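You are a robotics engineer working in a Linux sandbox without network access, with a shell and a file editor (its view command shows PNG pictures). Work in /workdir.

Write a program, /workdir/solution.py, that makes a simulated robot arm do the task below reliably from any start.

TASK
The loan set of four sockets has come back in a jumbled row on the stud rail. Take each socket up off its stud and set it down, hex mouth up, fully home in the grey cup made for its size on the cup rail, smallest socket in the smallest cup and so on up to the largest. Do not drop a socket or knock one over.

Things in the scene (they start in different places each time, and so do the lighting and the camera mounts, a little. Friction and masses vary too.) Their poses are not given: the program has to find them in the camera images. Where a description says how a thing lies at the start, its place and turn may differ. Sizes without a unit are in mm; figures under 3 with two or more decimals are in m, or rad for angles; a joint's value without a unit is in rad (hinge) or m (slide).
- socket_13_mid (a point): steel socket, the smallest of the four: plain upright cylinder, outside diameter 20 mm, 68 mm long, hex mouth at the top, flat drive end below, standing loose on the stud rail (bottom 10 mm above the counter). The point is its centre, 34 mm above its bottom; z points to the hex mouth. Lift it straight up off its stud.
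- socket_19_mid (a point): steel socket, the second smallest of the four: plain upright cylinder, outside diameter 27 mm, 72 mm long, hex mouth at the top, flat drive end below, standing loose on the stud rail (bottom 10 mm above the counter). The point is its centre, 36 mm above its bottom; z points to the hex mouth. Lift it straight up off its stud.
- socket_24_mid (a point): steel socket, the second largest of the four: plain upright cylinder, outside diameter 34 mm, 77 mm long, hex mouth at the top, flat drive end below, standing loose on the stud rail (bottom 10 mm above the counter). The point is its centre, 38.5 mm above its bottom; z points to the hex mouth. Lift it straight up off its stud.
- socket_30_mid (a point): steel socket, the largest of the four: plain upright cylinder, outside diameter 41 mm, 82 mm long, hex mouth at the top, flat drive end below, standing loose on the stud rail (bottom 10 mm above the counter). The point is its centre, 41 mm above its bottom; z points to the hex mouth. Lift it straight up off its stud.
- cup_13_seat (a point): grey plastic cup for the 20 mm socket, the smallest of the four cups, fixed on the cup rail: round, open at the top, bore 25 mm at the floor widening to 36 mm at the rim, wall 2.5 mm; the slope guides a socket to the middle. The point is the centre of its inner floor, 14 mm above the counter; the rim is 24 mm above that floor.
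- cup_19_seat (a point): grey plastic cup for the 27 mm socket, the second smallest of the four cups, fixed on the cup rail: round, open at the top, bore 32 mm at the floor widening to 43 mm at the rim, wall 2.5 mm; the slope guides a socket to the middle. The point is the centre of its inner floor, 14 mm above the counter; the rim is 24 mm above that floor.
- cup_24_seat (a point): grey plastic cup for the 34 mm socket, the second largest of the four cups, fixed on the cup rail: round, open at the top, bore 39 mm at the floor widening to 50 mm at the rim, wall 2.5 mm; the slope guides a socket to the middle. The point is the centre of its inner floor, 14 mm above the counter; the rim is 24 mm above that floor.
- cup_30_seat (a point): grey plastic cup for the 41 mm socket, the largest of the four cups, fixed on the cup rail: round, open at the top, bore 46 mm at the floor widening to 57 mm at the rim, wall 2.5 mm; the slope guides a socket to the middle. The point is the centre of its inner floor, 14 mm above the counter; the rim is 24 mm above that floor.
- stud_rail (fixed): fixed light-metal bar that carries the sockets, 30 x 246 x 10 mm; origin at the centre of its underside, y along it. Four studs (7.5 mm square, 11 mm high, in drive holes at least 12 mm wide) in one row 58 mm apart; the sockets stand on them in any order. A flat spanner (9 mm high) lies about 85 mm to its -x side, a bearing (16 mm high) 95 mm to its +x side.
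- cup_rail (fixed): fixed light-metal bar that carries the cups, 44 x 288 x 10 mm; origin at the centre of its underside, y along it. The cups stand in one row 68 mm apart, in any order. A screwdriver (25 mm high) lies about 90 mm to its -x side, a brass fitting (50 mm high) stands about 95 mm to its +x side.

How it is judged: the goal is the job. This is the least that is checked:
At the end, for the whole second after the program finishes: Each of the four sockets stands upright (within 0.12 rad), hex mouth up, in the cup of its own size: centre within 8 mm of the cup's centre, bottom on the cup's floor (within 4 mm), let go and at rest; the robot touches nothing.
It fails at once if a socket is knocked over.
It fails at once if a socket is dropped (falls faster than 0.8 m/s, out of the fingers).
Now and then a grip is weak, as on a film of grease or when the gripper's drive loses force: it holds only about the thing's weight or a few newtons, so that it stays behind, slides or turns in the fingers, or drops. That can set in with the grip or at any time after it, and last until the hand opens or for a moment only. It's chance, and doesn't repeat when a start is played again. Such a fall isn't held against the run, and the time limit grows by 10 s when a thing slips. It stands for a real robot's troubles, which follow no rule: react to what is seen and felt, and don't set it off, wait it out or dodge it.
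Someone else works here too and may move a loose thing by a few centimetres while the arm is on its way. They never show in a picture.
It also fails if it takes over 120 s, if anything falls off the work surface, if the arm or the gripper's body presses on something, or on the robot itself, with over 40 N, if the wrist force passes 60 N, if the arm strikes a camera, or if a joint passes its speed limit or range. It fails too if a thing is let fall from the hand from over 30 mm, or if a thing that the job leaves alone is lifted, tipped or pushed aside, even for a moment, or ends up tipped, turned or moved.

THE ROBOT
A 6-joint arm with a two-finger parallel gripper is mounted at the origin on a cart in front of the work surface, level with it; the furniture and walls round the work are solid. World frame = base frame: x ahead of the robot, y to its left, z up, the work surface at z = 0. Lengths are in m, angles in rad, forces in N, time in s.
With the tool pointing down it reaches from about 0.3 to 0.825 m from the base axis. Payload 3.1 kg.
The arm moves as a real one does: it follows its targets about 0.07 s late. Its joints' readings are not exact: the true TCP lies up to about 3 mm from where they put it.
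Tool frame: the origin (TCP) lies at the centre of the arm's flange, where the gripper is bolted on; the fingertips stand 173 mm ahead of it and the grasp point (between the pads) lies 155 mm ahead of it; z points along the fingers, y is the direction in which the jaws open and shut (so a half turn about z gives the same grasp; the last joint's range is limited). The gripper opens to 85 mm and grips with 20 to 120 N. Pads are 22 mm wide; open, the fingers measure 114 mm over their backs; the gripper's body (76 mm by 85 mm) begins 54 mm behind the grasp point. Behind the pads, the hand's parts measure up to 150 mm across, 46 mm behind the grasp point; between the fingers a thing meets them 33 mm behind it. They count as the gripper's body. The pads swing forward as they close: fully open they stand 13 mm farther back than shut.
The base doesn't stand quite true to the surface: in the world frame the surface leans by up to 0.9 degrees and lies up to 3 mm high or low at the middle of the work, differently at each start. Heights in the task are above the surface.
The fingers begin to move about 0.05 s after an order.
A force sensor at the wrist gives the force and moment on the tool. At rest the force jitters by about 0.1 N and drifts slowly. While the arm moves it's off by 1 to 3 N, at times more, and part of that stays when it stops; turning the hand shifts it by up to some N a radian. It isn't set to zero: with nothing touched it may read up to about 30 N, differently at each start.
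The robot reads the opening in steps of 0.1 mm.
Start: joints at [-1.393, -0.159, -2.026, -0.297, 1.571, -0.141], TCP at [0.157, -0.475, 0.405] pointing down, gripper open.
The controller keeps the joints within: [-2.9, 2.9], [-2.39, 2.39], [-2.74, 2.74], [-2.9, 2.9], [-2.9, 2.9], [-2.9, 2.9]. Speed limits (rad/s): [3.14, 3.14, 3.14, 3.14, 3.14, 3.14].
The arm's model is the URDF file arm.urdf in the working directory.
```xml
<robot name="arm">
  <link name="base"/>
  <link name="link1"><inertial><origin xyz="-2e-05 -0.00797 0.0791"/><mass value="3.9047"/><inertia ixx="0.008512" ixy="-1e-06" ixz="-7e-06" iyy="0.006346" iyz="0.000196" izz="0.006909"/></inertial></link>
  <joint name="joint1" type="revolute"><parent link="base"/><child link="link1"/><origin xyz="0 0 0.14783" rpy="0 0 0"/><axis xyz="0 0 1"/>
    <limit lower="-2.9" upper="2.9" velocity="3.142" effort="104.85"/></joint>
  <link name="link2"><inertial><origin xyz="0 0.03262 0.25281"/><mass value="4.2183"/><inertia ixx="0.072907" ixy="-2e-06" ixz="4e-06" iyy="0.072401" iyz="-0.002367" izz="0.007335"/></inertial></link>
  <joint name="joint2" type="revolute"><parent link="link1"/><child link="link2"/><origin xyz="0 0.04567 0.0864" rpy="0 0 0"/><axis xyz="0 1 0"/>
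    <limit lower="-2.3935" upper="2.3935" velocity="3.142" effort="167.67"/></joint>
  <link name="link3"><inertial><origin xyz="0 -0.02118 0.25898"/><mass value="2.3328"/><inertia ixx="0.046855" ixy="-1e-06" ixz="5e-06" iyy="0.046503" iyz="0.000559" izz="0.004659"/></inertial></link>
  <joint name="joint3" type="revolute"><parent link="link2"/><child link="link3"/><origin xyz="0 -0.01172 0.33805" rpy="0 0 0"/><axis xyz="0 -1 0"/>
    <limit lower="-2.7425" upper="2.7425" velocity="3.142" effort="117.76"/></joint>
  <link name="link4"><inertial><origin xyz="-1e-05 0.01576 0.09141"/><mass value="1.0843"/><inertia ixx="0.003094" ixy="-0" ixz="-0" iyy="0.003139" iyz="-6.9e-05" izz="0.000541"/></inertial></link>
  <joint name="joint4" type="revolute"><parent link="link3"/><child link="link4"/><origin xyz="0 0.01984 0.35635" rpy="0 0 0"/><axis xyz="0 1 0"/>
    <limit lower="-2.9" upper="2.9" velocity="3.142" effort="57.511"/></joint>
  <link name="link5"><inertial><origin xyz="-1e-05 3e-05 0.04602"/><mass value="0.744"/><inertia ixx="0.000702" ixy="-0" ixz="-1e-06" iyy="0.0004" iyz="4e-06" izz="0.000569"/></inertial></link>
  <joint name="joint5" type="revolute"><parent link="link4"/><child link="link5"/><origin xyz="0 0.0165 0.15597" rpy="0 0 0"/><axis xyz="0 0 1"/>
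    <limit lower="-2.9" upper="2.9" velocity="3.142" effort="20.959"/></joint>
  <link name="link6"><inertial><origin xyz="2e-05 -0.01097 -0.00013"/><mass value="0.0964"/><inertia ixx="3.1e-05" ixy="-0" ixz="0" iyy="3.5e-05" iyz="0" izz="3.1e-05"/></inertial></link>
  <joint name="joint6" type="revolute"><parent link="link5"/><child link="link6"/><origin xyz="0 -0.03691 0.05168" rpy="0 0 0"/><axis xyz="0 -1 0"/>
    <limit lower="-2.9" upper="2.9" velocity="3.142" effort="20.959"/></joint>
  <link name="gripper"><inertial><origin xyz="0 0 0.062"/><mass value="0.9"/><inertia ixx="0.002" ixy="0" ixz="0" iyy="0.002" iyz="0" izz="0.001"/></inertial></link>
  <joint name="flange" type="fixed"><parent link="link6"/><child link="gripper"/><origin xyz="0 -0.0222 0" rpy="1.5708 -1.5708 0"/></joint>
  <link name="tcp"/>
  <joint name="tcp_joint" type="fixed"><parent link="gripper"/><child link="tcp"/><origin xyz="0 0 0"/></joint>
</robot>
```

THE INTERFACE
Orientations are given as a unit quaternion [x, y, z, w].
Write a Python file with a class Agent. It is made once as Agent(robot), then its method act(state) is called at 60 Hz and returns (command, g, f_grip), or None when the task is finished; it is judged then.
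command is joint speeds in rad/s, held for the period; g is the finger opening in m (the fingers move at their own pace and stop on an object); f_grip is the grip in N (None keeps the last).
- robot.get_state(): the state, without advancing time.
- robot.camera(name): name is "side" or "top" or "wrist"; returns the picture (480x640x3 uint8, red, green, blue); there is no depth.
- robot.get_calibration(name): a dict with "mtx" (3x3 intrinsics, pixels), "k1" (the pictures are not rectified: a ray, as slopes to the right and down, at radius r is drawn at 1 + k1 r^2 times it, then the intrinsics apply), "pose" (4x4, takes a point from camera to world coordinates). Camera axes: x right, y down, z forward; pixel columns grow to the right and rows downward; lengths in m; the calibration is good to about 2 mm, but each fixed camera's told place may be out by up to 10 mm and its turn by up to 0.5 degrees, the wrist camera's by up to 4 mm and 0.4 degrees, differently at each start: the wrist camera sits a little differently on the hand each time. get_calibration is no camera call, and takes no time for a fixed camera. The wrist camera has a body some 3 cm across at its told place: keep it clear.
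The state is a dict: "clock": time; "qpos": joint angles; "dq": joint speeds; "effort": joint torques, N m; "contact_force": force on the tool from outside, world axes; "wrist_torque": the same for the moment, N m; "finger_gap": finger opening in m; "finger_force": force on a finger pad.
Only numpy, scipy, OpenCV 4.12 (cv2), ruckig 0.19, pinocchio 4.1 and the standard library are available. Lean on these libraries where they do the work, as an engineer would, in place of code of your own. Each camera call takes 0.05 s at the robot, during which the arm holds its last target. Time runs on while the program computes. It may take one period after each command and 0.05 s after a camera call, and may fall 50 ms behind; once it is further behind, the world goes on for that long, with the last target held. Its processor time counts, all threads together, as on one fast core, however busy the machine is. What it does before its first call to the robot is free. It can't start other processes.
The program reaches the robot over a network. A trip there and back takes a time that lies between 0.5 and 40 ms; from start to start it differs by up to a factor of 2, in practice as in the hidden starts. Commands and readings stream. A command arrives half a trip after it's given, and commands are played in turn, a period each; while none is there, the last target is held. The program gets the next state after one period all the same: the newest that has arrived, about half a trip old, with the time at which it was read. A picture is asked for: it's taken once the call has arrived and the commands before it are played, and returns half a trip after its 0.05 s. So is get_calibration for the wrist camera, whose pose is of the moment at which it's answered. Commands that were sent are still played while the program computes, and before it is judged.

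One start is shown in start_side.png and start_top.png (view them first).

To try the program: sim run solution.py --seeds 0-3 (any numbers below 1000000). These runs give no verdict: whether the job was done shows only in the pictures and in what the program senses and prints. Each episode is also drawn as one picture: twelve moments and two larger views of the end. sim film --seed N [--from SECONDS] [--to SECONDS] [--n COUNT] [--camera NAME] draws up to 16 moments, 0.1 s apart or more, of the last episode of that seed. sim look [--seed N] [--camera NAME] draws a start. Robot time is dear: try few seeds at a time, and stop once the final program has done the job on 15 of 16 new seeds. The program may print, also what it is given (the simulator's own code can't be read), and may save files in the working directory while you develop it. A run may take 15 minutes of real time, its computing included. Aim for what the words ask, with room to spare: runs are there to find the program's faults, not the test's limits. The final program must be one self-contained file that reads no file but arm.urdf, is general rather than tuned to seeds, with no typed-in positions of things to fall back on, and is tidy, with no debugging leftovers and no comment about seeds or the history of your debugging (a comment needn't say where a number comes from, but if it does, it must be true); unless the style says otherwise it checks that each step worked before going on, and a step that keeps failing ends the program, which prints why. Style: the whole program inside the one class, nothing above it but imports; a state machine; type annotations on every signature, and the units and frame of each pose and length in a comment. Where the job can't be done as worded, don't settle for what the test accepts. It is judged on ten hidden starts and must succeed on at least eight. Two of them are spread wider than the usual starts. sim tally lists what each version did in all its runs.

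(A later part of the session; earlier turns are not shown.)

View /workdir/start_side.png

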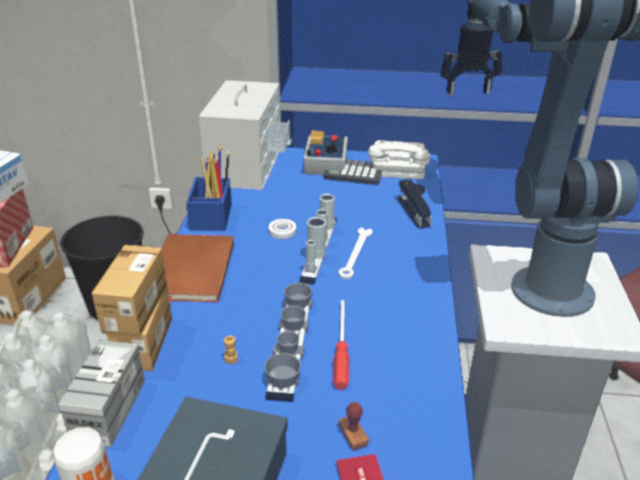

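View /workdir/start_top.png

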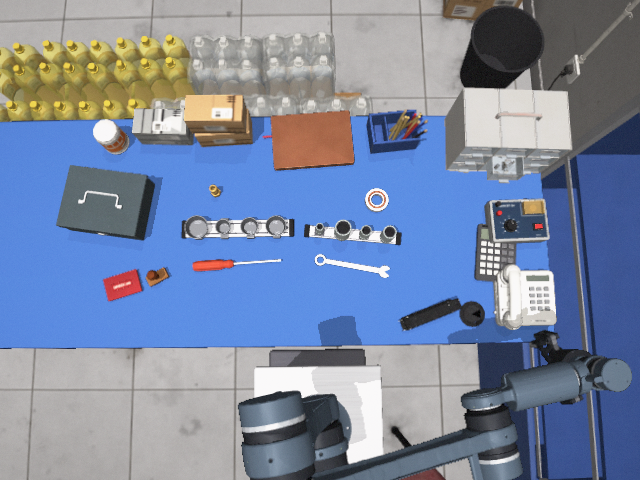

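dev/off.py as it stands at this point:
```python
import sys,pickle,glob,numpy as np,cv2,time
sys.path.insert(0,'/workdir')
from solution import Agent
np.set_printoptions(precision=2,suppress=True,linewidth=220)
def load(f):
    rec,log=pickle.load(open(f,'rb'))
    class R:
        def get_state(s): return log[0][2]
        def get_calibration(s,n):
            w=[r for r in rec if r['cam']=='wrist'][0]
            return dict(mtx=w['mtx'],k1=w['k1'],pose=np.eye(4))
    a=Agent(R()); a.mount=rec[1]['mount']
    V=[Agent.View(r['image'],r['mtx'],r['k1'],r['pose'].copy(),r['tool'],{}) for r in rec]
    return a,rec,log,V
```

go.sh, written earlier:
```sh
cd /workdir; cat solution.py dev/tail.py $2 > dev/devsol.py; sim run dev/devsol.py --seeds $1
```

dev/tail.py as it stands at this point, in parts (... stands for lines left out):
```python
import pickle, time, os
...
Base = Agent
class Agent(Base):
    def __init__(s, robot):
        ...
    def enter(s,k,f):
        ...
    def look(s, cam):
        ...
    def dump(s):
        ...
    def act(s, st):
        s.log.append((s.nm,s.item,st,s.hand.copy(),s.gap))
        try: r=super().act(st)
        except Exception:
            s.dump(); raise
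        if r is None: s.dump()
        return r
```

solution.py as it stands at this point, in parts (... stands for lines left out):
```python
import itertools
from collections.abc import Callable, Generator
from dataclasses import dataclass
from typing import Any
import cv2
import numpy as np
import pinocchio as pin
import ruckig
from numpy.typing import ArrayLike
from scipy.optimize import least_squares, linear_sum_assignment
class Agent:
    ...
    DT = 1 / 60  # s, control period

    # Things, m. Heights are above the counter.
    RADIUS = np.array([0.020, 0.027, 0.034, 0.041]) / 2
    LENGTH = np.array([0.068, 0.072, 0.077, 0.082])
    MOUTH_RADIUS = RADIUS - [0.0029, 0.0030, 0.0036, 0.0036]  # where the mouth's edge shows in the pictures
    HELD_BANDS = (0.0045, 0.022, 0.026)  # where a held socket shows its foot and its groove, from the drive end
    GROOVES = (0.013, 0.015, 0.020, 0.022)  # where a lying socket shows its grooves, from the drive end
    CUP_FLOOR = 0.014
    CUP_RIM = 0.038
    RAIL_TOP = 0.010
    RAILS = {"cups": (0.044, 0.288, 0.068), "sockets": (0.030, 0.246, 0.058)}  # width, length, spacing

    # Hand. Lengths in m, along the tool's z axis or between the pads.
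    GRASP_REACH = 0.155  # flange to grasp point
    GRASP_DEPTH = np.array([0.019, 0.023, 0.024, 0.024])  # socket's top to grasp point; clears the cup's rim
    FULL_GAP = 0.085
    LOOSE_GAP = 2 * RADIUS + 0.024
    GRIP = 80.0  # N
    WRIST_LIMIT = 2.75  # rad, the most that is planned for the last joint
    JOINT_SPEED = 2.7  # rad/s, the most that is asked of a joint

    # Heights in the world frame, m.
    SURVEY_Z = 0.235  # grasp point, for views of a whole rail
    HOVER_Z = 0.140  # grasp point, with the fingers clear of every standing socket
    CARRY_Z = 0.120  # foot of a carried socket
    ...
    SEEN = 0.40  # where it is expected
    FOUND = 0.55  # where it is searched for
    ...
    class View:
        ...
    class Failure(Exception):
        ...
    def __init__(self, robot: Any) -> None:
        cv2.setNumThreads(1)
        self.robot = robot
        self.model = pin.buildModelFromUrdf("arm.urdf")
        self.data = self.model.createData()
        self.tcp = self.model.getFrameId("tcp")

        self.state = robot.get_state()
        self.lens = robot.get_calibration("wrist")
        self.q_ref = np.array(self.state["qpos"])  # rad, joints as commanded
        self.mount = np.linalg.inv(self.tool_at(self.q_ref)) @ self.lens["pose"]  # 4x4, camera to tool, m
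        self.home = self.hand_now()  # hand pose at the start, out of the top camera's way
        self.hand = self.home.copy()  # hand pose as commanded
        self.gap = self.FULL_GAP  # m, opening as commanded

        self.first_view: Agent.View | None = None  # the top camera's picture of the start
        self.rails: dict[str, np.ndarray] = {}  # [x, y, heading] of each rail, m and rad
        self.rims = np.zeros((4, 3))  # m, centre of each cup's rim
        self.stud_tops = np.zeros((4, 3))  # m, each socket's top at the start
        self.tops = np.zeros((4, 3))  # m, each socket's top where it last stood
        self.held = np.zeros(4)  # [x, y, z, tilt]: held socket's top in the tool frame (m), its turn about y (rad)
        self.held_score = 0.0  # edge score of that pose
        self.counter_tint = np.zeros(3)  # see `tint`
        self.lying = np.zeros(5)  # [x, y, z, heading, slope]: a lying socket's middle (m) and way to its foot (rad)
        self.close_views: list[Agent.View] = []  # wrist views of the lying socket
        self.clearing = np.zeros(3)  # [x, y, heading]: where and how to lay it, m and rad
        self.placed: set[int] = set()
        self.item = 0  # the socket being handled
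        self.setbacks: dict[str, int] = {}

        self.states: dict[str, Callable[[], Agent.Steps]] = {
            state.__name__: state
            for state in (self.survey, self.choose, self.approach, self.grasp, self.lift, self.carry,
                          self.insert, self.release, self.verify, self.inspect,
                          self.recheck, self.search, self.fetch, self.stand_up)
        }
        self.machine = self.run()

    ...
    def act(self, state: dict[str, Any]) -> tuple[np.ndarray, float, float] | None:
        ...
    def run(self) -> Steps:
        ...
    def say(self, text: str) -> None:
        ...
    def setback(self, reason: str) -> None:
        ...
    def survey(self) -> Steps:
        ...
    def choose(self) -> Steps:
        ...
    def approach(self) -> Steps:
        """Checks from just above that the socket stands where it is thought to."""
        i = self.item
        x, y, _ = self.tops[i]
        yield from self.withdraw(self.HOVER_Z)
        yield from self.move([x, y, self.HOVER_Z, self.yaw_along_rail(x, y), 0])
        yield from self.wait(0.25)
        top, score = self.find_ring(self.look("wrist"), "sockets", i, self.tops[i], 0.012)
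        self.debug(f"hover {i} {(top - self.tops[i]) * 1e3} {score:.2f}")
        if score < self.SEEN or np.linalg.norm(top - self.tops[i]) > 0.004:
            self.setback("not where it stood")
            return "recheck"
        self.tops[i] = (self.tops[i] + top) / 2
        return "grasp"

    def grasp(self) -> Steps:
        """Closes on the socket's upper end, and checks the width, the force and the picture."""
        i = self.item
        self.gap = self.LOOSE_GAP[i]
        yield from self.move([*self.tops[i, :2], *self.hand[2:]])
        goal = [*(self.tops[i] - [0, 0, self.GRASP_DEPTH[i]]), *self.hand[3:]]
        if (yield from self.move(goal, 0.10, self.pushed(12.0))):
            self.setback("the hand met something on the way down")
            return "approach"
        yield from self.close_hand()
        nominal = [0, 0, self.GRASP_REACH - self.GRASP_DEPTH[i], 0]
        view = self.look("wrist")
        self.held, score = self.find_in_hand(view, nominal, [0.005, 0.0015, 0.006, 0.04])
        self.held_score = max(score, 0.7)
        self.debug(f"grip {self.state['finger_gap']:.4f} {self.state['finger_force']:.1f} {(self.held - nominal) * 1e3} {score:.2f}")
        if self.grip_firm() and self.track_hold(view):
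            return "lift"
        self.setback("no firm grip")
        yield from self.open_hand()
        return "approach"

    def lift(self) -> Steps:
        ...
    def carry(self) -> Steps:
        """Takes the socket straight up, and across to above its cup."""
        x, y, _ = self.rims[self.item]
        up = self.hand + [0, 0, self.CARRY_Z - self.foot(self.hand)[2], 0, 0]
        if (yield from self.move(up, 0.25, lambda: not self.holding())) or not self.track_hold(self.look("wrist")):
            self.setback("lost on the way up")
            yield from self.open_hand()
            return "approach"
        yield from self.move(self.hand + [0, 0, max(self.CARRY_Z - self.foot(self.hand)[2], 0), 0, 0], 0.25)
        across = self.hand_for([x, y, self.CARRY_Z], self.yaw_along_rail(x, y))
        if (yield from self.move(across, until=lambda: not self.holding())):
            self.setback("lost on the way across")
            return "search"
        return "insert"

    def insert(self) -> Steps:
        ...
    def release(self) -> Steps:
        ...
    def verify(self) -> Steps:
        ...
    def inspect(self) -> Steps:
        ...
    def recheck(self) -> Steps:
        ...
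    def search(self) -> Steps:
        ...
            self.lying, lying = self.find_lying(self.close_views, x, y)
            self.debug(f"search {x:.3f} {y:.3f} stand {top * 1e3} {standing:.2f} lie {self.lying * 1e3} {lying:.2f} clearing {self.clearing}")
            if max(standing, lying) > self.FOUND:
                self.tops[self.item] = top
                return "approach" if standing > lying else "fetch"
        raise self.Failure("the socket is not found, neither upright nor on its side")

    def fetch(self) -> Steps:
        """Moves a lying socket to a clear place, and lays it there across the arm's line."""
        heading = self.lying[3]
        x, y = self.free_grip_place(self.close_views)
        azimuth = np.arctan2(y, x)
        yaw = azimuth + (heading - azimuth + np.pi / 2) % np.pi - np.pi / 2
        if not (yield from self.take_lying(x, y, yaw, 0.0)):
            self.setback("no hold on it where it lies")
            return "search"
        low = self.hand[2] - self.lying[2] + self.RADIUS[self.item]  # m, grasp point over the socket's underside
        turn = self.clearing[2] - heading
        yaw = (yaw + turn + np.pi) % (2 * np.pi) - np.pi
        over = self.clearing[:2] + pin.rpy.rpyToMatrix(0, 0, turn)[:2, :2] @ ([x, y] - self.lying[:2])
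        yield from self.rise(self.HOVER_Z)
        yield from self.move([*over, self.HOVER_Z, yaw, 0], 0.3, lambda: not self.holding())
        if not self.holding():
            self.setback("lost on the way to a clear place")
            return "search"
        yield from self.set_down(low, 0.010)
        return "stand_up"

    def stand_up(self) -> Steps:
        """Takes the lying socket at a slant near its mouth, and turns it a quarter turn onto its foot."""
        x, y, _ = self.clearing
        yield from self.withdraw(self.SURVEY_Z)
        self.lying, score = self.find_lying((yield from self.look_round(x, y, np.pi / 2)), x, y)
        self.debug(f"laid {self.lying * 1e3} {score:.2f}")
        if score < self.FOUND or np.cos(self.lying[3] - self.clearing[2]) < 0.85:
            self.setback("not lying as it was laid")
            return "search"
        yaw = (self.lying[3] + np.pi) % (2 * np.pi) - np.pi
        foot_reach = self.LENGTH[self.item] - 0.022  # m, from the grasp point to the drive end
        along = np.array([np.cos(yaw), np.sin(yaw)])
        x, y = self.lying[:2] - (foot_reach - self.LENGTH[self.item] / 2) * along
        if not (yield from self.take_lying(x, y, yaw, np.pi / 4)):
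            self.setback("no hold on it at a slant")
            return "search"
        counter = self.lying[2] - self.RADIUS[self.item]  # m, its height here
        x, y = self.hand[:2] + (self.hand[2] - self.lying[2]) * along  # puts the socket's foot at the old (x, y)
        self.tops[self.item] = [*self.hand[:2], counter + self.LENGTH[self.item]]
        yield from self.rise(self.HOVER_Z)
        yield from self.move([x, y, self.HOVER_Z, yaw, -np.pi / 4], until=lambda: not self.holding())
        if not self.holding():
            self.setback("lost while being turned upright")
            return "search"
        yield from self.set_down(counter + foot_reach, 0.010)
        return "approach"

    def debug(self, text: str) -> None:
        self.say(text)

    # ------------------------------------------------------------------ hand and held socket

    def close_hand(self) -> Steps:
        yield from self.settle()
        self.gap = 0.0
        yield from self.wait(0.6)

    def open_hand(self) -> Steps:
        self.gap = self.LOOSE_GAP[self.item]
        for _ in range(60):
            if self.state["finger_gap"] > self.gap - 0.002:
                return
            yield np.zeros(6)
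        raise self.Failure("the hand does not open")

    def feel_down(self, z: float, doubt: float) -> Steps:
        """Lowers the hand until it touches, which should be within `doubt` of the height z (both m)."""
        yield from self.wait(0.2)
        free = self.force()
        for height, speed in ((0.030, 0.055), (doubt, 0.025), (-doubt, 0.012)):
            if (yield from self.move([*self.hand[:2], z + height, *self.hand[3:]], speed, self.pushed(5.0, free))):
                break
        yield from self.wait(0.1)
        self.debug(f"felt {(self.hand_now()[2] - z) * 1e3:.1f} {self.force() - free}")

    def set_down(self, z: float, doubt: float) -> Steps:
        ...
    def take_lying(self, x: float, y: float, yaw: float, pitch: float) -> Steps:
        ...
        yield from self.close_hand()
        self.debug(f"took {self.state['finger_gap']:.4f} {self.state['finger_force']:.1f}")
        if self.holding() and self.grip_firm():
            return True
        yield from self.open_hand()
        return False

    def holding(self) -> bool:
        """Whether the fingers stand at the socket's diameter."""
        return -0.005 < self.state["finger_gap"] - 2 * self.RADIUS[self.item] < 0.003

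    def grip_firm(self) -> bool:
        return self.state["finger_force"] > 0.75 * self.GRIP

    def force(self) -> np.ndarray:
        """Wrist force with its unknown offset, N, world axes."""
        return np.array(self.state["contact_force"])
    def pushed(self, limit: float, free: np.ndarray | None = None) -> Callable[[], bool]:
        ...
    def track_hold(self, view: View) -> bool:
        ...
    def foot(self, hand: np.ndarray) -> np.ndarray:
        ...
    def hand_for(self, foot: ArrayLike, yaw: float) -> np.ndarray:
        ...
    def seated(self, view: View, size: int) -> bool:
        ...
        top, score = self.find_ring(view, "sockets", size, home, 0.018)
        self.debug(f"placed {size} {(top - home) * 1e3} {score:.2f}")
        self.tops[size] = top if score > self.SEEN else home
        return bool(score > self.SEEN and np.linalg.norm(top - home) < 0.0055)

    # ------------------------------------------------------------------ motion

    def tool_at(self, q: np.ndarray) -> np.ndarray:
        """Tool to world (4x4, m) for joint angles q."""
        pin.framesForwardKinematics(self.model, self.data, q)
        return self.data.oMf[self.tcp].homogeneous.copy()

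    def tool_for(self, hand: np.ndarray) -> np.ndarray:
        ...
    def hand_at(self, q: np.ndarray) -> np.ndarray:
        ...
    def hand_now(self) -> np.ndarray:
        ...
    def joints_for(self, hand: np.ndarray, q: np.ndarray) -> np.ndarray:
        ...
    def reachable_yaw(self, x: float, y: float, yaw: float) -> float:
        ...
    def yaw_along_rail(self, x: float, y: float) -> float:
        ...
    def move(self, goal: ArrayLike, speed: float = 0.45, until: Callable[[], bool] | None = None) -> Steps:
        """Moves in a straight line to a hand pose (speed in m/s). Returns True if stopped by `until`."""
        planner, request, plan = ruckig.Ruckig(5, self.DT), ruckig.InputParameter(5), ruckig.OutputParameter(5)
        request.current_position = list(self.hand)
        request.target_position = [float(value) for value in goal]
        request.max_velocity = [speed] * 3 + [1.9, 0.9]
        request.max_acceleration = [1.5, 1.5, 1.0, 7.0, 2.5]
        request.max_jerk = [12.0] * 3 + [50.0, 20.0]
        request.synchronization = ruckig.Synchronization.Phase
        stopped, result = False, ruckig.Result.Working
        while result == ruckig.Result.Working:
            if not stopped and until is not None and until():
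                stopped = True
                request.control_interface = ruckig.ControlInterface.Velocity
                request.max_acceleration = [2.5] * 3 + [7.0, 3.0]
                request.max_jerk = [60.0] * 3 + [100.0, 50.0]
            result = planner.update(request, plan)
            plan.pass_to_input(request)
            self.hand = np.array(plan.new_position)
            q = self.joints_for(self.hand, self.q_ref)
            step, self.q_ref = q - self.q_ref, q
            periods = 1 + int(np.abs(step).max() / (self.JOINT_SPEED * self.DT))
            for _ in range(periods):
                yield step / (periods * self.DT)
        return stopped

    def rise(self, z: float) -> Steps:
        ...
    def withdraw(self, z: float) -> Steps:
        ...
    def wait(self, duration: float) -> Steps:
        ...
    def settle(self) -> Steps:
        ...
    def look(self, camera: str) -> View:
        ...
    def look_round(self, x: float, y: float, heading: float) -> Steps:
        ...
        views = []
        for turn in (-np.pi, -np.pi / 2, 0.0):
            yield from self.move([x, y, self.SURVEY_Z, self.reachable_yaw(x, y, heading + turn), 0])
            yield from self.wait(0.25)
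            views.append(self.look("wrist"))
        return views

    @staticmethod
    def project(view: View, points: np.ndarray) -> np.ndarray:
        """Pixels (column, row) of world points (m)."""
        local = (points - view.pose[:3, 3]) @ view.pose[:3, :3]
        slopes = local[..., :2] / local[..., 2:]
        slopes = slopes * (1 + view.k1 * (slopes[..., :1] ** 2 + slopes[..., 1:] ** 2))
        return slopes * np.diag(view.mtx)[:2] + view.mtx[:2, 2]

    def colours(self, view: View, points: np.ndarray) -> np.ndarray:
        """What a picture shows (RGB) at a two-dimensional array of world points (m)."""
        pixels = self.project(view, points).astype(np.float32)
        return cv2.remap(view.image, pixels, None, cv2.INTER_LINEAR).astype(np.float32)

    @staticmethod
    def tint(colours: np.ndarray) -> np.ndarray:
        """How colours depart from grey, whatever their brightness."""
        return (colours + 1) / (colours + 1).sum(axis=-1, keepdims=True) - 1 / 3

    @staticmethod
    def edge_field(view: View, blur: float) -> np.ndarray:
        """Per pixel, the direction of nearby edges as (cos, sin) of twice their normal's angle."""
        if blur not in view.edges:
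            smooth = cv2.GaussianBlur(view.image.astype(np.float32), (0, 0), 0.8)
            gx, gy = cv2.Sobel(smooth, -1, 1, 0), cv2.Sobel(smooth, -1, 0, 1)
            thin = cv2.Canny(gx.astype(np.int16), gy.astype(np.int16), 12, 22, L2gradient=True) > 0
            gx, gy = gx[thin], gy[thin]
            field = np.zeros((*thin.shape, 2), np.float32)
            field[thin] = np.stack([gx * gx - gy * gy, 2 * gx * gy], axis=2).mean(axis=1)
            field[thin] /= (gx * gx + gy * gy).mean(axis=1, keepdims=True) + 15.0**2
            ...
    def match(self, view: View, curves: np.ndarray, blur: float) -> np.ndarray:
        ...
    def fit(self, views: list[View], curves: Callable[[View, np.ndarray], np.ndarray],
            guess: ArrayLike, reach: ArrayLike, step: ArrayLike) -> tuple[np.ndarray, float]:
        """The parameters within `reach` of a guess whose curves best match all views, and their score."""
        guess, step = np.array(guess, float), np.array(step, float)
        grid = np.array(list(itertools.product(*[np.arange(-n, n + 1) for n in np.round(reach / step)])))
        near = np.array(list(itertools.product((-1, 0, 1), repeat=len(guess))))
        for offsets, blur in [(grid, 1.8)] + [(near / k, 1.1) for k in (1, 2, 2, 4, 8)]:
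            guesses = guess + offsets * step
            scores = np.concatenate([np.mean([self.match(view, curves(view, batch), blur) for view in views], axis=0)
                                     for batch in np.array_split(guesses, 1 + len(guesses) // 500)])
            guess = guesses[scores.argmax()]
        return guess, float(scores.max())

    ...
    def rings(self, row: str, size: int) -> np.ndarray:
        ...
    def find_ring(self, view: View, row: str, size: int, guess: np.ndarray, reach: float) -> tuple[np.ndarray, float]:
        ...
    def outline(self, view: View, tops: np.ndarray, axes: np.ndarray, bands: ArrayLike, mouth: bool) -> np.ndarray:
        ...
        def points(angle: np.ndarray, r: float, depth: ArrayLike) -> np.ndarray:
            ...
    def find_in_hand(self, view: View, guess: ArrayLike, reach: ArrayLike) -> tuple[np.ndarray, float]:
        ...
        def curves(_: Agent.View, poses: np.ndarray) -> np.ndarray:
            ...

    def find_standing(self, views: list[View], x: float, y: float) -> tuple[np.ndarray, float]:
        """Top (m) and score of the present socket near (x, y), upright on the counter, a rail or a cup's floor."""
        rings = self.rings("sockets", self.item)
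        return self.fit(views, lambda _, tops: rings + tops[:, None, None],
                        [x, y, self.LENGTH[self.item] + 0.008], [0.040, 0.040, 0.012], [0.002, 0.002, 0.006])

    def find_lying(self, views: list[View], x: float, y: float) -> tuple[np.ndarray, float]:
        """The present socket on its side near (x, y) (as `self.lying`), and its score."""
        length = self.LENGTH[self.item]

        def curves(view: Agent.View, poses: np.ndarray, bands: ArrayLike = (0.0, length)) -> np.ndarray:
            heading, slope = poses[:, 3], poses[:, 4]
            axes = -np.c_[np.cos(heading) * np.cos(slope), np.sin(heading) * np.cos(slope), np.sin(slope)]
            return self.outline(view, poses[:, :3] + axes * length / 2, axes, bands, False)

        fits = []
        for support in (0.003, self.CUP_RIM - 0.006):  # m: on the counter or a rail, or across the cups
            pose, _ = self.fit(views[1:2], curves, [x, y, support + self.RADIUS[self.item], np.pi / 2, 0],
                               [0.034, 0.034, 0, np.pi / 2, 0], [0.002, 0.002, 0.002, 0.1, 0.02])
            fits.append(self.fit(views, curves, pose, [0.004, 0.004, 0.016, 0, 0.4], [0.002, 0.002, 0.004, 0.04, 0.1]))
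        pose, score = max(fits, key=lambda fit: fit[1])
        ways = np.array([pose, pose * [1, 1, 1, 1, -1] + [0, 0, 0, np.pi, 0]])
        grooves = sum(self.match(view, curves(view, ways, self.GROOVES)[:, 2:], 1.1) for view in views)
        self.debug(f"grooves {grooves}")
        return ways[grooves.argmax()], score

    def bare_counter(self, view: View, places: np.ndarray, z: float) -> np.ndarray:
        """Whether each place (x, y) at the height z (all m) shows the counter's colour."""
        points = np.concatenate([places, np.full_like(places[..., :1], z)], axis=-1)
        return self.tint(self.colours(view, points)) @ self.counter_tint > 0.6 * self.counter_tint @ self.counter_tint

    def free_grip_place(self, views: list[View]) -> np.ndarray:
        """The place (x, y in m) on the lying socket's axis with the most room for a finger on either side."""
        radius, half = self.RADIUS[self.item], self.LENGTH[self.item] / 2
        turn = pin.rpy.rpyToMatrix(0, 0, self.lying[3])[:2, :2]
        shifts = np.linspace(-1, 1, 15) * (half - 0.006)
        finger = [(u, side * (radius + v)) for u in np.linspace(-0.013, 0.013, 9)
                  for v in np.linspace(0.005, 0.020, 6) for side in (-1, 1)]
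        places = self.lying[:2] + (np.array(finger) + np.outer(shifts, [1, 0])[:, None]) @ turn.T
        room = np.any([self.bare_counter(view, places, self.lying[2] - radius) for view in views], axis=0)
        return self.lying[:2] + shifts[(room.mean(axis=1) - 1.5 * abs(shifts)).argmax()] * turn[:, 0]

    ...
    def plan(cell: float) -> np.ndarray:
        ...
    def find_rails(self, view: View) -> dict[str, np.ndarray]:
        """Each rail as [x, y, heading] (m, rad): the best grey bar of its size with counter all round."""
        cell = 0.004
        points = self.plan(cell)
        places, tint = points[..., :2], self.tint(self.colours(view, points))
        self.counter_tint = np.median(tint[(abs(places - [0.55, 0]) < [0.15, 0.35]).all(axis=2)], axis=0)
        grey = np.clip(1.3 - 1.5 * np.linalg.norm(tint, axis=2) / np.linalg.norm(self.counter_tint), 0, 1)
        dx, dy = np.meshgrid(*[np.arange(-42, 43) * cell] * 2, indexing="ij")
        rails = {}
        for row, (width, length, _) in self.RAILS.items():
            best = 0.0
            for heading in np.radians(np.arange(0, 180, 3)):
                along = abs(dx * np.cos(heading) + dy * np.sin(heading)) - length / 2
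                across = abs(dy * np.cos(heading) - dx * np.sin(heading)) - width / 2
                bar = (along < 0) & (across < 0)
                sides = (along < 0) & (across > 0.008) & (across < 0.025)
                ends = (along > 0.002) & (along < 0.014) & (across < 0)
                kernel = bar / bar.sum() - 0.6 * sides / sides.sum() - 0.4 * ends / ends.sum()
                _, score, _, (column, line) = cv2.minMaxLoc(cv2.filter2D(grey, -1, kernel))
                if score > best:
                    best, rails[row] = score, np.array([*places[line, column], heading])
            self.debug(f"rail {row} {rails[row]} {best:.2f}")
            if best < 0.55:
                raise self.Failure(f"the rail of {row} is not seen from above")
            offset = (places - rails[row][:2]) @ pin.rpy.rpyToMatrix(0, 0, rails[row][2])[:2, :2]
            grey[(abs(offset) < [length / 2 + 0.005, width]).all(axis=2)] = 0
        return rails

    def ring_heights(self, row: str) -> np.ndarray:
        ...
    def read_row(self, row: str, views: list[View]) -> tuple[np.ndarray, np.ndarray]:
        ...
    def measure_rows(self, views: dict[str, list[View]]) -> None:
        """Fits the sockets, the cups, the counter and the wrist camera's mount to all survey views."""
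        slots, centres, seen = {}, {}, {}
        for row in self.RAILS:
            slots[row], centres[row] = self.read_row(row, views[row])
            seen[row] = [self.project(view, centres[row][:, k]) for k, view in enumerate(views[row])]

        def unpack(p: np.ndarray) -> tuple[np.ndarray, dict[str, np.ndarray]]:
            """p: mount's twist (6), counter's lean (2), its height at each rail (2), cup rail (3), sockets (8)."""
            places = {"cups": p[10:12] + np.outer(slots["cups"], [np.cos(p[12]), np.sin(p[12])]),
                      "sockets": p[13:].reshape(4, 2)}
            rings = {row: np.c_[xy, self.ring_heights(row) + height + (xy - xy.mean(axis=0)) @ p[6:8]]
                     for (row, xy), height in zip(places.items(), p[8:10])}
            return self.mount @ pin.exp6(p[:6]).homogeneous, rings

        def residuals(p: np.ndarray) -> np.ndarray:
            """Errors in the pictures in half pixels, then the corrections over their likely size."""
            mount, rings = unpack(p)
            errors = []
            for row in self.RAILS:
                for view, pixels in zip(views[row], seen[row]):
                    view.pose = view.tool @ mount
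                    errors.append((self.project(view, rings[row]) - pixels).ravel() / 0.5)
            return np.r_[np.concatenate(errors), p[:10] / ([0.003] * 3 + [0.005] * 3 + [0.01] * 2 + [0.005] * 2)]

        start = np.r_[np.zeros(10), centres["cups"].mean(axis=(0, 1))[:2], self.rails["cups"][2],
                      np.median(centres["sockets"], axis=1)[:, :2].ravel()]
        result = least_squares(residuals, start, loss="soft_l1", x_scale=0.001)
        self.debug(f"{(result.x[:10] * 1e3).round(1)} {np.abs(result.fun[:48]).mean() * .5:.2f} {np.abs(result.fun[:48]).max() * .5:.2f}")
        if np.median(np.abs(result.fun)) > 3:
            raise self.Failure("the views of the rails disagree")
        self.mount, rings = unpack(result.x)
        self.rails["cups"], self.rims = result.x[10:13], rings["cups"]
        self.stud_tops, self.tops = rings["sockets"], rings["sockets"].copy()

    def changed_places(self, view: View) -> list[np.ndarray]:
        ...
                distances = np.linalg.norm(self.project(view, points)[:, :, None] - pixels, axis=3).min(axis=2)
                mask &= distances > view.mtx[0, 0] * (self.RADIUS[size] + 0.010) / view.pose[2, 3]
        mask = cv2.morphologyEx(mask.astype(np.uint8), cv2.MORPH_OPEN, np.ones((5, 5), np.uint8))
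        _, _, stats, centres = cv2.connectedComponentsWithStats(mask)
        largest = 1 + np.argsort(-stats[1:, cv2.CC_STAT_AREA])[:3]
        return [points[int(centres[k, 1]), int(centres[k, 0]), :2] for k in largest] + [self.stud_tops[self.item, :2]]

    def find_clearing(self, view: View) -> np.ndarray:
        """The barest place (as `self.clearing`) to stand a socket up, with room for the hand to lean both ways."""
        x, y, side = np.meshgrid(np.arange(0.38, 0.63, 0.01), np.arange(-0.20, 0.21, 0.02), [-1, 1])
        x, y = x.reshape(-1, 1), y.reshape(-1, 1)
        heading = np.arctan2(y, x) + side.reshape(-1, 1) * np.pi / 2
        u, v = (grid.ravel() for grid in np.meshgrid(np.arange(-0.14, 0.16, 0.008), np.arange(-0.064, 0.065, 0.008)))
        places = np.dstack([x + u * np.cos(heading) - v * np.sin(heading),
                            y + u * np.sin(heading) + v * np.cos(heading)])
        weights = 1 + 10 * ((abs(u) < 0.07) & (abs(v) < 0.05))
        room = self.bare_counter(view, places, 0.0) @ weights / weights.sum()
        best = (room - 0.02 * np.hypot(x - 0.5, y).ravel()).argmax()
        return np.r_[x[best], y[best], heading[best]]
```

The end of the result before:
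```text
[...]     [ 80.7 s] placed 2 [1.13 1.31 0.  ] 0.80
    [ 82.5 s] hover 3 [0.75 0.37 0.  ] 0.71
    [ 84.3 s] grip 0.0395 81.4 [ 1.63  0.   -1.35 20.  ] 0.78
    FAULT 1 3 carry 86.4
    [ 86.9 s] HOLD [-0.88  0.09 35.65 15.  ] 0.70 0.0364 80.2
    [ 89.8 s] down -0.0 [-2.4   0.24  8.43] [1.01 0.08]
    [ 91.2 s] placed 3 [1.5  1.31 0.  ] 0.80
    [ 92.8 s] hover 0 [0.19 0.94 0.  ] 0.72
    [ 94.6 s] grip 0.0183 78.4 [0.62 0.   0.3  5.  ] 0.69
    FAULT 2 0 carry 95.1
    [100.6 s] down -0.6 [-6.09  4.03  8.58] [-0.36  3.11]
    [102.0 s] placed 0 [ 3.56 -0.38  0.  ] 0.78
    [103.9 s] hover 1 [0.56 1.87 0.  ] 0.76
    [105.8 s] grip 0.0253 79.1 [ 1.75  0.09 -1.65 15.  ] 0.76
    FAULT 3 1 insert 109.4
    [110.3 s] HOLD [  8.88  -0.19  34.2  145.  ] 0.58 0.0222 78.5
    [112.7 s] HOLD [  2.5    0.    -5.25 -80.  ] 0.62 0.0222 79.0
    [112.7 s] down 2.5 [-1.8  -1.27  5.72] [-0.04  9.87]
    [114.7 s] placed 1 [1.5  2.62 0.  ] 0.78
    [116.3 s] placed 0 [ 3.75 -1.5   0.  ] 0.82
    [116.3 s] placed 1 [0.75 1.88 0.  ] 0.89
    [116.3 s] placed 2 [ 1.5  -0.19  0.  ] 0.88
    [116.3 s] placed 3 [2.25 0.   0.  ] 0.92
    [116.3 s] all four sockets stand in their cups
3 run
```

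```bash
cd /workdir; cat > dev/o12.py <<'E'
from off import *
import glob
Agent.debug=lambda s,t:None
R=[]
for f in sorted(glob.glob('data/r*_19[1-9]??.pk')+glob.glob('data/r*_18804.pk')):
    a,rec,log,V=load(f)
    ks=[i+1 for i,r in enumerate(rec) if r['cam']=='top' and i][:1]+[i for i,r in enumerate(rec) if r['nm']=='stand_up'][:1]
    for k in ks:
        vs=V[k:k+3];a.item=i=rec[k]['item'];L=a.LENGTH[i];x,y=vs[1].tool[:2,3]
        p,s=a.find_lying(vs,x,y)
        ax=-np.array([[np.cos(p[3])*np.cos(p[4]),np.sin(p[3])*np.cos(p[4]),np.sin(p[4])]])
        h=np.arange(0,L,.0005);P=[];I=[]
        for v in vs:
            c=a.colours(v,a.outline(v,p[:3]+ax*L/2,ax,h,False)[0,2:,2:-2]).mean(2);I.append(cv2.resize(c.T,(492,24)))
            g=np.log(c+1).astype('f4');d=cv2.morphologyEx(g,cv2.MORPH_BLACKHAT,np.ones((9,1),'u1'));P.append(np.median(d,1))
        P=np.mean(P,0);w=(h>.009)&(h<.025)
        pk=[h[j]*1e3 for j in range(8,len(h)-8) if P[j]>.025 and P[j]==P[j-3:j+4].max()]
        print(f[5:],i,round(s,2),'%.3f %.3f'%(P[w].mean(),P[::-1][w].mean()),np.array(pk))
        R.append(np.vstack(I+[np.zeros((8,492))]))
R+= [R[0]*0]*(-len(R)%3)
cv2.imwrite('m.png',np.hstack([np.vstack(R[j*len(R)//3:(j+1)*len(R)//3]) for j in range(3)]))
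E
python dev/o12.py
```

View /workdir/m.png

```text
r0247_18804.pk 3 0.83 0.023 0.003 [13.5 20.5 23.5]
r0247_19123.pk 3 0.64 0.015 0.002 [13.5 23.5]
r0325_18804.pk 3 0.85 0.027 0.002 [13.5 20.5]
r0325_19122.pk 3 0.78 0.026 0.002 [14.  20.5]
r0325_19122.pk 3 0.75 0.025 0.002 [14.  20.5]
r0999_19964.pk 2 0.75 0.022 0.002 [13.5 20.5 23.5]
r0999_19964.pk 2 0.7 0.024 0.006 [14.  20.5 24.  60.5]
r1097_18804.pk 2 0.77 0.029 0.002 [14. 21.]
r1097_19123.pk 2 0.77 0.028 0.002 [14.  20.5]
r1097_19123.pk 2 0.77 0.027 0.003 [14. 21.]
r2980_19964.pk 2 0.94 0.020 0.003 [13.5 20.  23.5]
r2980_19964.pk 2 0.74 0.023 0.003 [14.  20.5]
r3170_18804.pk 3 0.75 0.018 0.003 [13.5 20.  23.5]
r3170_19122.pk 3 0.75 0.019 0.003 [13.5 23.5]
r3170_19122.pk 3 0.73 0.025 0.003 [14.  20.5]
r5448_19964.pk 2 0.8 0.020 0.003 [13.5 20.5]
r5448_19964.pk 2 0.78 0.021 0.002 [13.5 20. ]
r9195_19672.pk 0 0.82 0.013 0.001 [14.  20.5]
r9195_19672.pk 0 0.77 0.013 0.003 [14.  20.5]
r9409_19673.pk 0 0.73 0.000 0.007 []
[ WARN:0@29.329] global loadsave.cpp:1063 imwrite_ Unsupported depth image for selected encoder is fallbacked to CV_8U.
```

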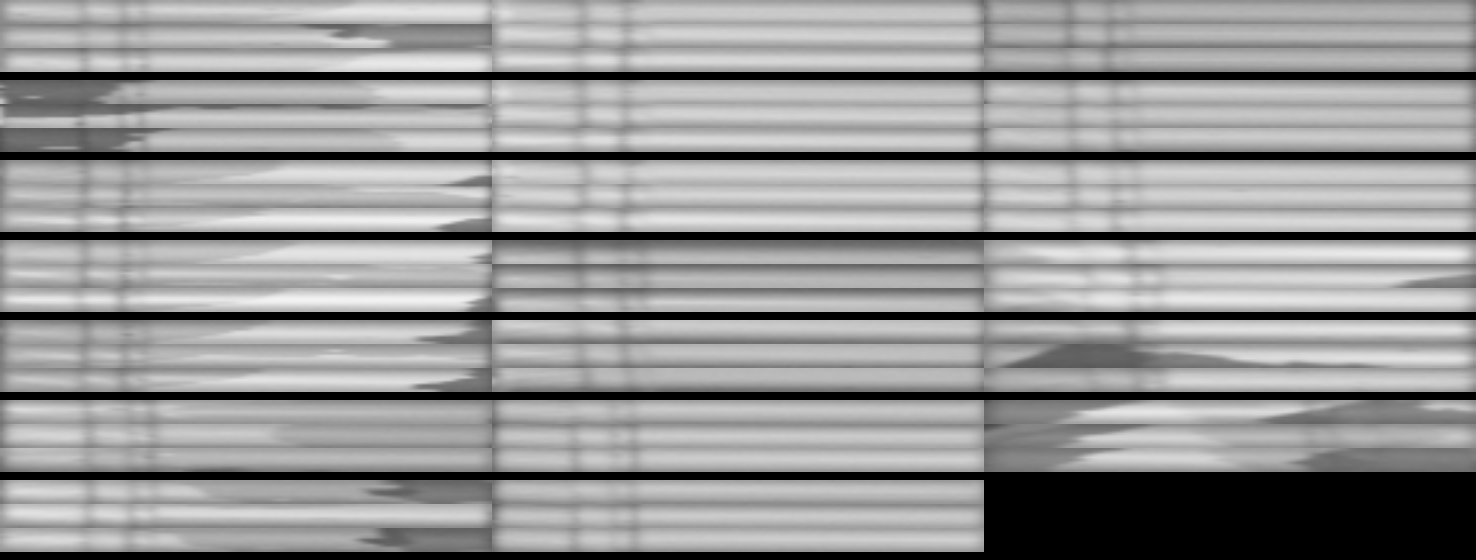

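```bash
cd /workdir; python - <<'E'
s=open('solution.py').read()
def rep(a,b):
    global s
    assert s.count(a)==1,(s.count(a),a); s=s.replace(a,b)
def cut(a,b,new):
    global s
    i=s.index(a);j=s.index(b,i);s=s[:i]+new+s[j:]
rep('''            self.setback("not where it stood")
            return "recheck"
''','''            self.setback("not where it stood")
            return "search" if score < self.SEEN else "recheck"
''')
cut('    def fetch(','    def debug(','''    def fetch(self) -> Steps:
        """Moves a lying socket to the clearing, and lays it there across the arm's line."""
        x, y = self.free_grip_place(self.close_views)
        yaw = self.wrap(self.lying[3])
        if self.reachable_yaw(x, y, yaw) != yaw:
            yaw = self.wrap(yaw + np.pi)
        yield from self.move([x, y, self.HOVER_Z, yaw, 0])
        if not (yield from self.take_lying()):
            raise self.Failure("the fingers cannot get round the socket where it lies")
        low = self.counter_z + self.RADIUS[self.item] + self.hand[2] - self.lying[2]  # m, hand when it is laid down
        turn = np.arctan2(self.clearing[1], self.clearing[0]) + np.copysign(np.pi / 2, yaw) - yaw
        over = self.clearing + self.turn_matrix(turn) @ ([x, y] - self.lying[:2])
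        self.lying = np.array([*self.clearing, self.counter_z + self.RADIUS[self.item], self.lying[3] + turn, 0])
        yield from self.rise(self.HOVER_Z)
        if (yield from self.move([*over, self.HOVER_Z, yaw + turn, 0], 0.35, self.lost)):
            self.setback("lost on the way to the clearing")
            return "search"
        yield from self.move([*over, low + 0.015, yaw + turn, 0], 0.25)
        yield from self.feel_down(low)
        yield from self.open_hand()
        return "stand_up"

    def stand_up(self) -> Steps:
        """Takes the lying socket at a slant near its mouth, and turns it a quarter turn onto its foot."""
        radius, length = self.RADIUS[self.item], self.LENGTH[self.item]
        yield from self.withdraw(self.HOVER_Z)
        yield from self.wait(0.2)
        views = [self.look("wrist")]
        pose, score = self.fit(views, self.lying_outline, self.lying,
                               [0.030, 0.030, 0, 0.3, 0], [0.002, 0.002, 0, 0.1, 0])
        self.lying = self.point_to_foot(views, pose)
        self.debug(f"laid {self.lying * 1e3} {score:.2f}")
        if score < self.SEEN:
            self.setback("not lying as it was laid")
            return "search"
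        yaw = self.wrap(self.lying[3])
        along = self.turn_matrix(yaw)[:, 0]
        foot_reach = length - 0.022  # m, from the grasp point to the drive end
        grip = self.lying[:2] - (foot_reach - length / 2) * along
        yield from self.move([*grip, self.HOVER_Z, yaw, 0])
        yield from self.move([*grip, self.lying[2] + 0.035, yaw, np.pi / 4], 0.25)
        if not (yield from self.take_lying()):
            self.setback("no hold on it at a slant")
            return "stand_up"
        counter = self.hand[2] - 0.024  # m, as felt by the fingertips
        over = grip + (0.024 - radius) * along  # the quarter turn swings the socket's axis back to `grip`
        self.tops[self.item] = [*grip, counter + length]
        yield from self.rise(0.10)
        if (yield from self.move([*over, 0.10, yaw, -np.pi / 4], until=self.lost)):
            self.setback("lost while being turned upright")
            return "search"
        yield from self.move([*over, counter + foot_reach + 0.015, yaw, -np.pi / 4], 0.25)
        yield from self.feel_down(counter + foot_reach)
        yield from self.open_hand()
        return "approach"

''')
cut('    def feel_down(','    def holding(','''    def feel_down(self, z: float) -> Steps:
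        """Lowers the hand ever more slowly until it touches, which should be at about the height z (m)."""
        yield from self.wait(0.2)
        free = self.force()
        for height, speed in ((z + 0.030, 0.055), (z + 0.006, 0.025), (z - 0.012, 0.012)):
            if height < self.hand[2]:
                if (yield from self.move([*self.hand[:2], height, *self.hand[3:]], speed, self.pushed(5.0, free))):
                    break
        yield from self.wait(0.1)
        self.debug(f"felt {(self.hand_now()[2] - z) * 1e3:.1f} {self.force() - free}")

    def take_lying(self) -> Steps:
        """Grips the lying socket below the hand, with the fingertips just off the counter. True if it holds."""
        radius, pitch = self.RADIUS[self.item], self.hand[4]
        tips = 0.016 * np.cos(pitch) + 0.011 * np.sin(pitch)  # m, how far the open pads reach below the grasp point
        swing = 0.12 * radius * np.cos(pitch)  # m, how much lower they come as they close
        self.gap = 2 * radius + 0.012
        yield from self.feel_down(self.lying[2] - radius + tips)
        yield from self.move([*self.hand[:2], self.hand_now()[2] + swing + 0.002, *self.hand[3:]], 0.03)
        while True:
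            yield from self.close_hand()
            self.debug(f"took {self.state['finger_gap']:.4f} {self.state['finger_force']:.1f}")
            caught, firm = not self.lost(), self.grip_firm()
            if caught and firm:
                return True
            yield from self.open_hand(0.012)
            if not caught:
                return False
            self.setback("no firm grip where it lies")

''')
cut('    def holding(','    def grip_firm(','''    def lost(self) -> bool:
        """Whether the fingers stand anywhere but at the socket's diameter."""
        return not -0.006 < self.state["finger_gap"] - 2 * self.RADIUS[self.item] < 0.003

''')
s=s.replace("lambda: not self.holding()","self.lost").replace("if not self.holding():","if self.lost():")
assert 'holding' not in s
rep('''    def open_hand(self) -> Steps:
        self.gap = self.LOOSE_GAP[self.item]
''','''    def open_hand(self, play: float = PLAY) -> Steps:
        """Opens the fingers to `play` (m) more than the socket's diameter."""
        self.gap = 2 * self.RADIUS[self.item] + play
''')
rep("    LOOSE_GAP = 2 * RADIUS + 0.024\n","    PLAY = 0.024  # opening beyond a standing socket's diameter\n")
rep("self.gap = self.LOOSE_GAP[i]","self.gap = 2 * self.RADIUS[i] + self.PLAY")
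cut('    def find_lying(','    def bare_counter(','''    def lying_outline(self, view: View, poses: np.ndarray, bands: ArrayLike | None = None) -> np.ndarray:
        """The outline (m) of the present socket for poses like `self.lying`; the bands default to its two ends."""
        length, heading, slope = self.LENGTH[self.item], poses[:, 3], poses[:, 4]
        axes = -np.c_[np.cos(heading) * np.cos(slope), np.sin(heading) * np.cos(slope), np.sin(slope)]
        return self.outline(view, poses[:, :3] + axes * length / 2, axes, (0, length) if bands is None else bands, False)

    def find_lying(self, views: list[View], x: float, y: float) -> tuple[np.ndarray, float]:
        """The present socket on its side near (x, y) (as `self.lying`), and its score."""
        fits = []
        for support in (0.003, self.CUP_RIM - 0.006):  # m: on the counter or a rail, or across the cups
            pose, _ = self.fit(views[1:2], self.lying_outline, [x, y, support + self.RADIUS[self.item], np.pi / 2, 0],
                               [0.034, 0.034, 0, np.pi / 2, 0], [0.002, 0.002, 0, 0.1, 0])
            fits.append(self.fit(views, self.lying_outline, pose,
                                 [0.004, 0.004, 0.016, 0, 0.4], [0.002, 0.002, 0.004, 0.04, 0.1]))
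        pose, score = max(fits, key=lambda fit: fit[1])
        return self.point_to_foot(views, pose), score

    def point_to_foot(self, views: list[View], pose: np.ndarray) -> np.ndarray:
        """A lying pose, turned round if need be to head for the drive end, which has dark grooves."""
        bands = np.arange(0, self.LENGTH[self.item] + 1e-6, 0.0005)
        lines = np.zeros(len(bands))
        for view in views:
            skin = np.log1p(self.colours(view, self.lying_outline(view, pose[None], bands)[0, 2:, 2:-2]).mean(axis=2))
            lines += np.median(cv2.morphologyEx(skin, cv2.MORPH_BLACKHAT, np.ones((9, 1), np.uint8)), axis=1)
        grooved = (bands > self.GROOVES[0]) & (bands < self.GROOVES[1])
        self.debug(f"grooves {lines[grooved].mean():.3f} {lines[::-1][grooved].mean():.3f}")
        if lines[grooved].sum() > lines[::-1][grooved].sum():
            return pose
        return pose * [1, 1, 1, 1, -1] + [0, 0, 0, np.pi, 0]

''')
rep("GROOVES = (0.013, 0.015, 0.020, 0.022)  # where a lying socket shows its grooves, from the drive end","GROOVES = (0.012, 0.025)  # between which a lying socket shows its grooves, from the drive end")
rep("np.round(reach / step)","np.round(reach / (step + 1e-12))")
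rep('''        """The parameters within `reach` of a guess whose curves best match all views, and their score."""''','''        """The parameters whose curves best match all views, and their score: first on a grid of `step`
        within `reach` of a guess, then in ever finer steps. A step of 0 keeps a parameter as guessed."""''')
rep("near = np.array(list(itertools.product((-1, 0, 1), repeat=len(guess))))","near = np.array(list(itertools.product(*[(-1, 0, 1) if size else (0,) for size in step])))")
s=s[:s.index('    def find_clearing(')]+'''    def find_clearing(self, view: View) -> np.ndarray:
        """The barest place (x, y in m) to stand a socket up, with room for the hand to lean to both sides."""
        centres = np.array(list(itertools.product(np.arange(0.38, 0.63, 0.01), np.arange(-0.20, 0.21, 0.02))))
        patch = np.array(list(itertools.product(np.linspace(-0.064, 0.064, 17), np.linspace(-0.16, 0.16, 41))))
        places = np.array([centre + patch @ self.turn_matrix(np.arctan2(centre[1], centre[0])).T for centre in centres])
        weights = 1 + 10 * (abs(patch) < [0.05, 0.07]).all(axis=1)
        room = self.bare_counter(view, places, 0.0) @ weights / weights.sum()
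        return centres[(room - 0.02 * np.linalg.norm(centres - [0.5, 0], axis=1)).argmax()]
'''
rep("self.clearing = np.zeros(3)  # [x, y, heading]: where and how to lay it, m and rad","self.clearing = np.zeros(2)  # m, (x, y) of a bare place to stand it up")
rep("        self.held = np.zeros(4)","        self.counter_z = 0.0  # m, the counter's mean height\n        self.held = np.zeros(4)")
rep('''        self.rails["cups"], self.rims = result''','''        self.counter_z = result.x[8:10].mean()
        self.rails["cups"], self.rims = result''')
rep("turn = pin.rpy.rpyToMatrix(0, 0, self.lying[3])[:2, :2]","turn = self.turn_matrix(self.lying[3])")
rep("pin.rpy.rpyToMatrix(0, 0, rails[row][2])[:2, :2]","self.turn_matrix(rails[row][2])")
rep('''    def tool_at(''','''    @staticmethod
    def wrap(angle: float) -> float:
        """The same angle (rad) within half a turn of zero."""
        return (angle + np.pi) % (2 * np.pi) - np.pi

    @staticmethod
    def turn_matrix(angle: float) -> np.ndarray:
        """The 2x2 rotation by an angle (rad) about the vertical."""
        return pin.rpy.rpyToMatrix(0, 0, angle)[:2, :2]

    def tool_at(''')
rep("request.max_velocity = [speed] * 3 + [1.9, 0.9]","request.max_velocity = [speed] * 3 + [1.9, 1.2]")
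rep("[1.5, 1.5, 1.0, 7.0, 2.5]","[1.5, 1.5, 1.0, 7.0, 3.0]")
open('solution.py','w').write(s)
t=open('dev/tail.py').read()
t=t.replace("if r is None: s.dump()","if r is None or 119.9<st['clock']<119.93: s.dump()")
open('dev/tail.py','w').write(t)
E
F='printed\|rail \|\] cups\|\] sockets\|drawn'
sh dev/go.sh 40-41 dev/drop.py | grep -v "$F"'\|grip 0\|down \|placed';sh dev/go.sh 47-48 dev/drop.py | grep -v "$F"'\|grip 0\|down \|placed'
```

```text
seed 40: ran (92.92 s, 1.33 s of it while the program computed)
  peaks (forces smoothed over 0.04 s; joint_speed as a share of its limit): {'wrist_N': 19.7, 'joint_speed': 0.71}
    tag 9195_20412
    [ 10.4 s] [  0.5   0.   -0.9   1.3   4.7   1.5  -5.2 -10.9   0.2  -3.4] 0.17 0.55
    [ 11.9 s] hover 3 [-0.38  1.31  0.  ] 0.91
    [ 22.0 s] hover 2 [0.19 0.19 0.  ] 0.87
    [ 31.9 s] hover 0 [0.38 0.   0.  ] 0.82
    [ 33.8 s] HOLD [ 0.75  0.09 -1.05  5.  ] 0.66 0.0183 78.3
    FORCED DROP 0 [0.55 0.11 0.17 1.16 0.  ]
    [ 36.1 s] 20 mm socket: lost on the way across
    [ 43.8 s] grooves 0.042 0.005
    [ 43.8 s] search 0.524 -0.012 stand [557.25  18.    58.  ] 0.19 lie [ 539.5   -1.     6.5 1243.3  -62.5] 0.75 clearing [0.38 0.2 ]
    [ 48.6 s] felt 4.5 [-11.19   1.55  14.62]
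    [ 49.7 s] took 0.0170 78.8
    [ 53.7 s] felt -1.4 [-1.97 -0.21  9.9 ]
    [ 54.9 s] grooves 0.022 0.006
    [ 54.9 s] laid [ 379.5   199.25    8.39 2055.27    0.  ] 0.69
    [ 58.3 s] felt 0.5 [-8.01 -5.83 16.96]
    [ 59.3 s] took 0.0170 78.2
    [ 63.5 s] felt 4.8 [-1.47  0.48  7.14]
    [ 66.8 s] hover 0 [-0.56  2.81  0.  ] 0.92
    [ 77.5 s] hover 1 [0.75 0.   0.  ] 0.86
    [ 79.4 s] 27 mm socket: no firm grip
    [ 80.6 s] hover 1 [0.56 0.56 0.  ] 0.84
    [ 91.5 s] all four sockets stand in their cups
seed 41: ran (105.67 s, 1.53 s of it while the program computed)
  peaks (forces smoothed over 0.04 s; joint_speed as a share of its limit): {'wrist_N': 13.14, 'joint_speed': 0.76}
    tag 1670_20412
    [ 10.2 s] [ -0.2   1.4   2.3   0.3  -3.9  -1.1   1.9 -16.    0.7   2.6] 0.29 2.69
    [ 11.9 s] hover 2 [0.56 0.38 0.  ] 0.76
    [ 13.8 s] 34 mm socket: no firm grip
    [ 15.0 s] hover 2 [ 0.19 -0.56  0.  ] 0.73
    [ 25.9 s] hover 3 [0.56 0.38 0.  ] 0.84
    [ 35.9 s] hover 1 [0.56 0.94 0.  ] 0.79
    FORCED DROP 1 [0.49 0.06 0.17 1.53 0.01]
    [ 40.3 s] 27 mm socket: lost on the way across
    [ 48.7 s] grooves 0.003 0.020
    [ 48.7 s] search 0.648 0.176 stand [654.75 170.    97.25] 0.17 lie [ 657.    169.75   11.   4674.89  237.5 ] 0.57 clearing [ 0.38 -0.08]
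    [ 55.0 s] felt 1.8 [-4.87 -0.19  8.97]
    [ 56.3 s] took 0.0245 79.8
    [ 60.5 s] felt -1.0 [-2.23  1.04 11.86]
    [ 61.7 s] grooves 0.010 0.004
    [ 61.7 s] laid [ 380.25  -78.     15.11 4504.89    0.  ] 0.62
    [ 65.4 s] felt -1.1 [-8.94  3.03 10.82]
    [ 66.3 s] took 0.0245 79.8
    [ 70.5 s] felt 3.2 [-1.71  0.15  8.99]
    [ 75.0 s] hover 1 [ 0.37 -5.44  0.  ] 0.81
    [ 75.0 s] 27 mm socket: not where it stood
    [ 81.1 s] recheck [ 0.25 -4.5   3.97] 0.76
    [ 82.3 s] hover 1 [0.19 1.13 0.  ] 0.89
    [ 93.3 s] hover 0 [0.56 1.5  0.  ] 0.86
    [ 95.1 s] HOLD [ 0.75  0.   -1.05  5.  ] 0.74 0.0183 78.5
    [104.2 s] all four sockets stand in their cups
2 run
seed 47: ran (89.63 s, 1.93 s of it while the program computed)
  peaks (forces smoothed over 0.04 s; joint_speed as a share of its limit): {'wrist_N': 20.02, 'joint_speed': 0.75}
    tag 9019_20695
    [ 10.1 s] [ 1.5  1.7 -1.6 -0.9 -9.7 -1.5 -3.3 -7.8 -2.6 -3.8] 0.18 0.61
    [ 11.9 s] hover 2 [0.75 0.19 0.  ] 0.84
    [ 21.4 s] hover 0 [0.56 0.38 0.  ] 0.76
    FORCED DROP 0 [ 0.5  -0.07  0.17  1.41  0.  ]
    [ 25.7 s] 20 mm socket: lost on the way across
    [ 33.6 s] grooves 0.039 0.008
    [ 33.6 s] search 0.522 0.034 stand [512.5   41.25  58.  ] 0.27 lie [ 514.    24.     5.  2340.8   37.5] 0.85 clearing [0.61 0.04]
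    [ 38.9 s] felt 3.3 [-9.25  0.69 12.19]
    [ 40.0 s] took 0.0170 78.8
    [ 44.0 s] felt -2.3 [-2.13  0.23  7.79]
    [ 45.2 s] grooves 0.012 0.004
    [ 45.2 s] laid [ 611.     39.75    6.83 1636.28    0.  ] 0.73
    [ 48.9 s] felt -2.1 [-8.74 -2.1  11.13]
    [ 50.3 s] took 0.0173 79.6
    [ 54.5 s] felt 4.1 [-1.69  0.25  7.32]
    [ 57.4 s] hover 0 [ 0.75 -2.44  0.  ] 0.96
    [ 67.4 s] hover 3 [0.94 1.12 0.  ] 0.85
    [ 77.8 s] hover 1 [0.94 1.31 0.  ] 0.88
    [ 88.1 s] all four sockets stand in their cups
seed 48: ran (67.41 s, 1.52 s of it while the program computed)
  peaks (forces smoothed over 0.04 s; joint_speed as a share of its limit): {'wrist_N': 28.09, 'joint_speed': 0.72}
    tag 6673_20695
    [ 10.4 s] [ 1.9  2.7 -0.9 -8.5 -1.7 -0.7 -0.2 -7.6 -3.  -1.8] 0.14 0.62
    [ 12.2 s] hover 2 [0.19 0.56 0.  ] 0.85
    [ 14.1 s] 34 mm socket: no firm grip
    [ 15.2 s] hover 2 [ 0.75 -0.38  0.  ] 0.85
    [ 25.2 s] hover 0 [0.19 0.56 0.  ] 0.79
    [ 36.4 s] hover 3 [0.19 0.75 0.  ] 0.87
    [ 47.5 s] hover 1 [0.   1.13 0.  ] 0.90
    FORCED DROP 1 [ 0.53 -0.02  0.17  1.65  0.01]
    [ 52.1 s] 27 mm socket: lost on the way across
    [ 60.2 s] grooves 0.004 0.048
    [ 60.2 s] search 0.694 -0.164 stand [ 691.25 -158.75   97.25] 0.18 lie [ 691.75 -157.25    9.   4694.89   37.5 ] 0.63 clearing [0.38 0.06]
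    [ 64.1 s] felt 76.8 [-17.89   3.48  19.7 ]
    [ 65.7 s] took 0.0000 0.0
    [ 66.0 s] giving up in state 'fetch': the fingers cannot get round the socket where it lies
2 run
```

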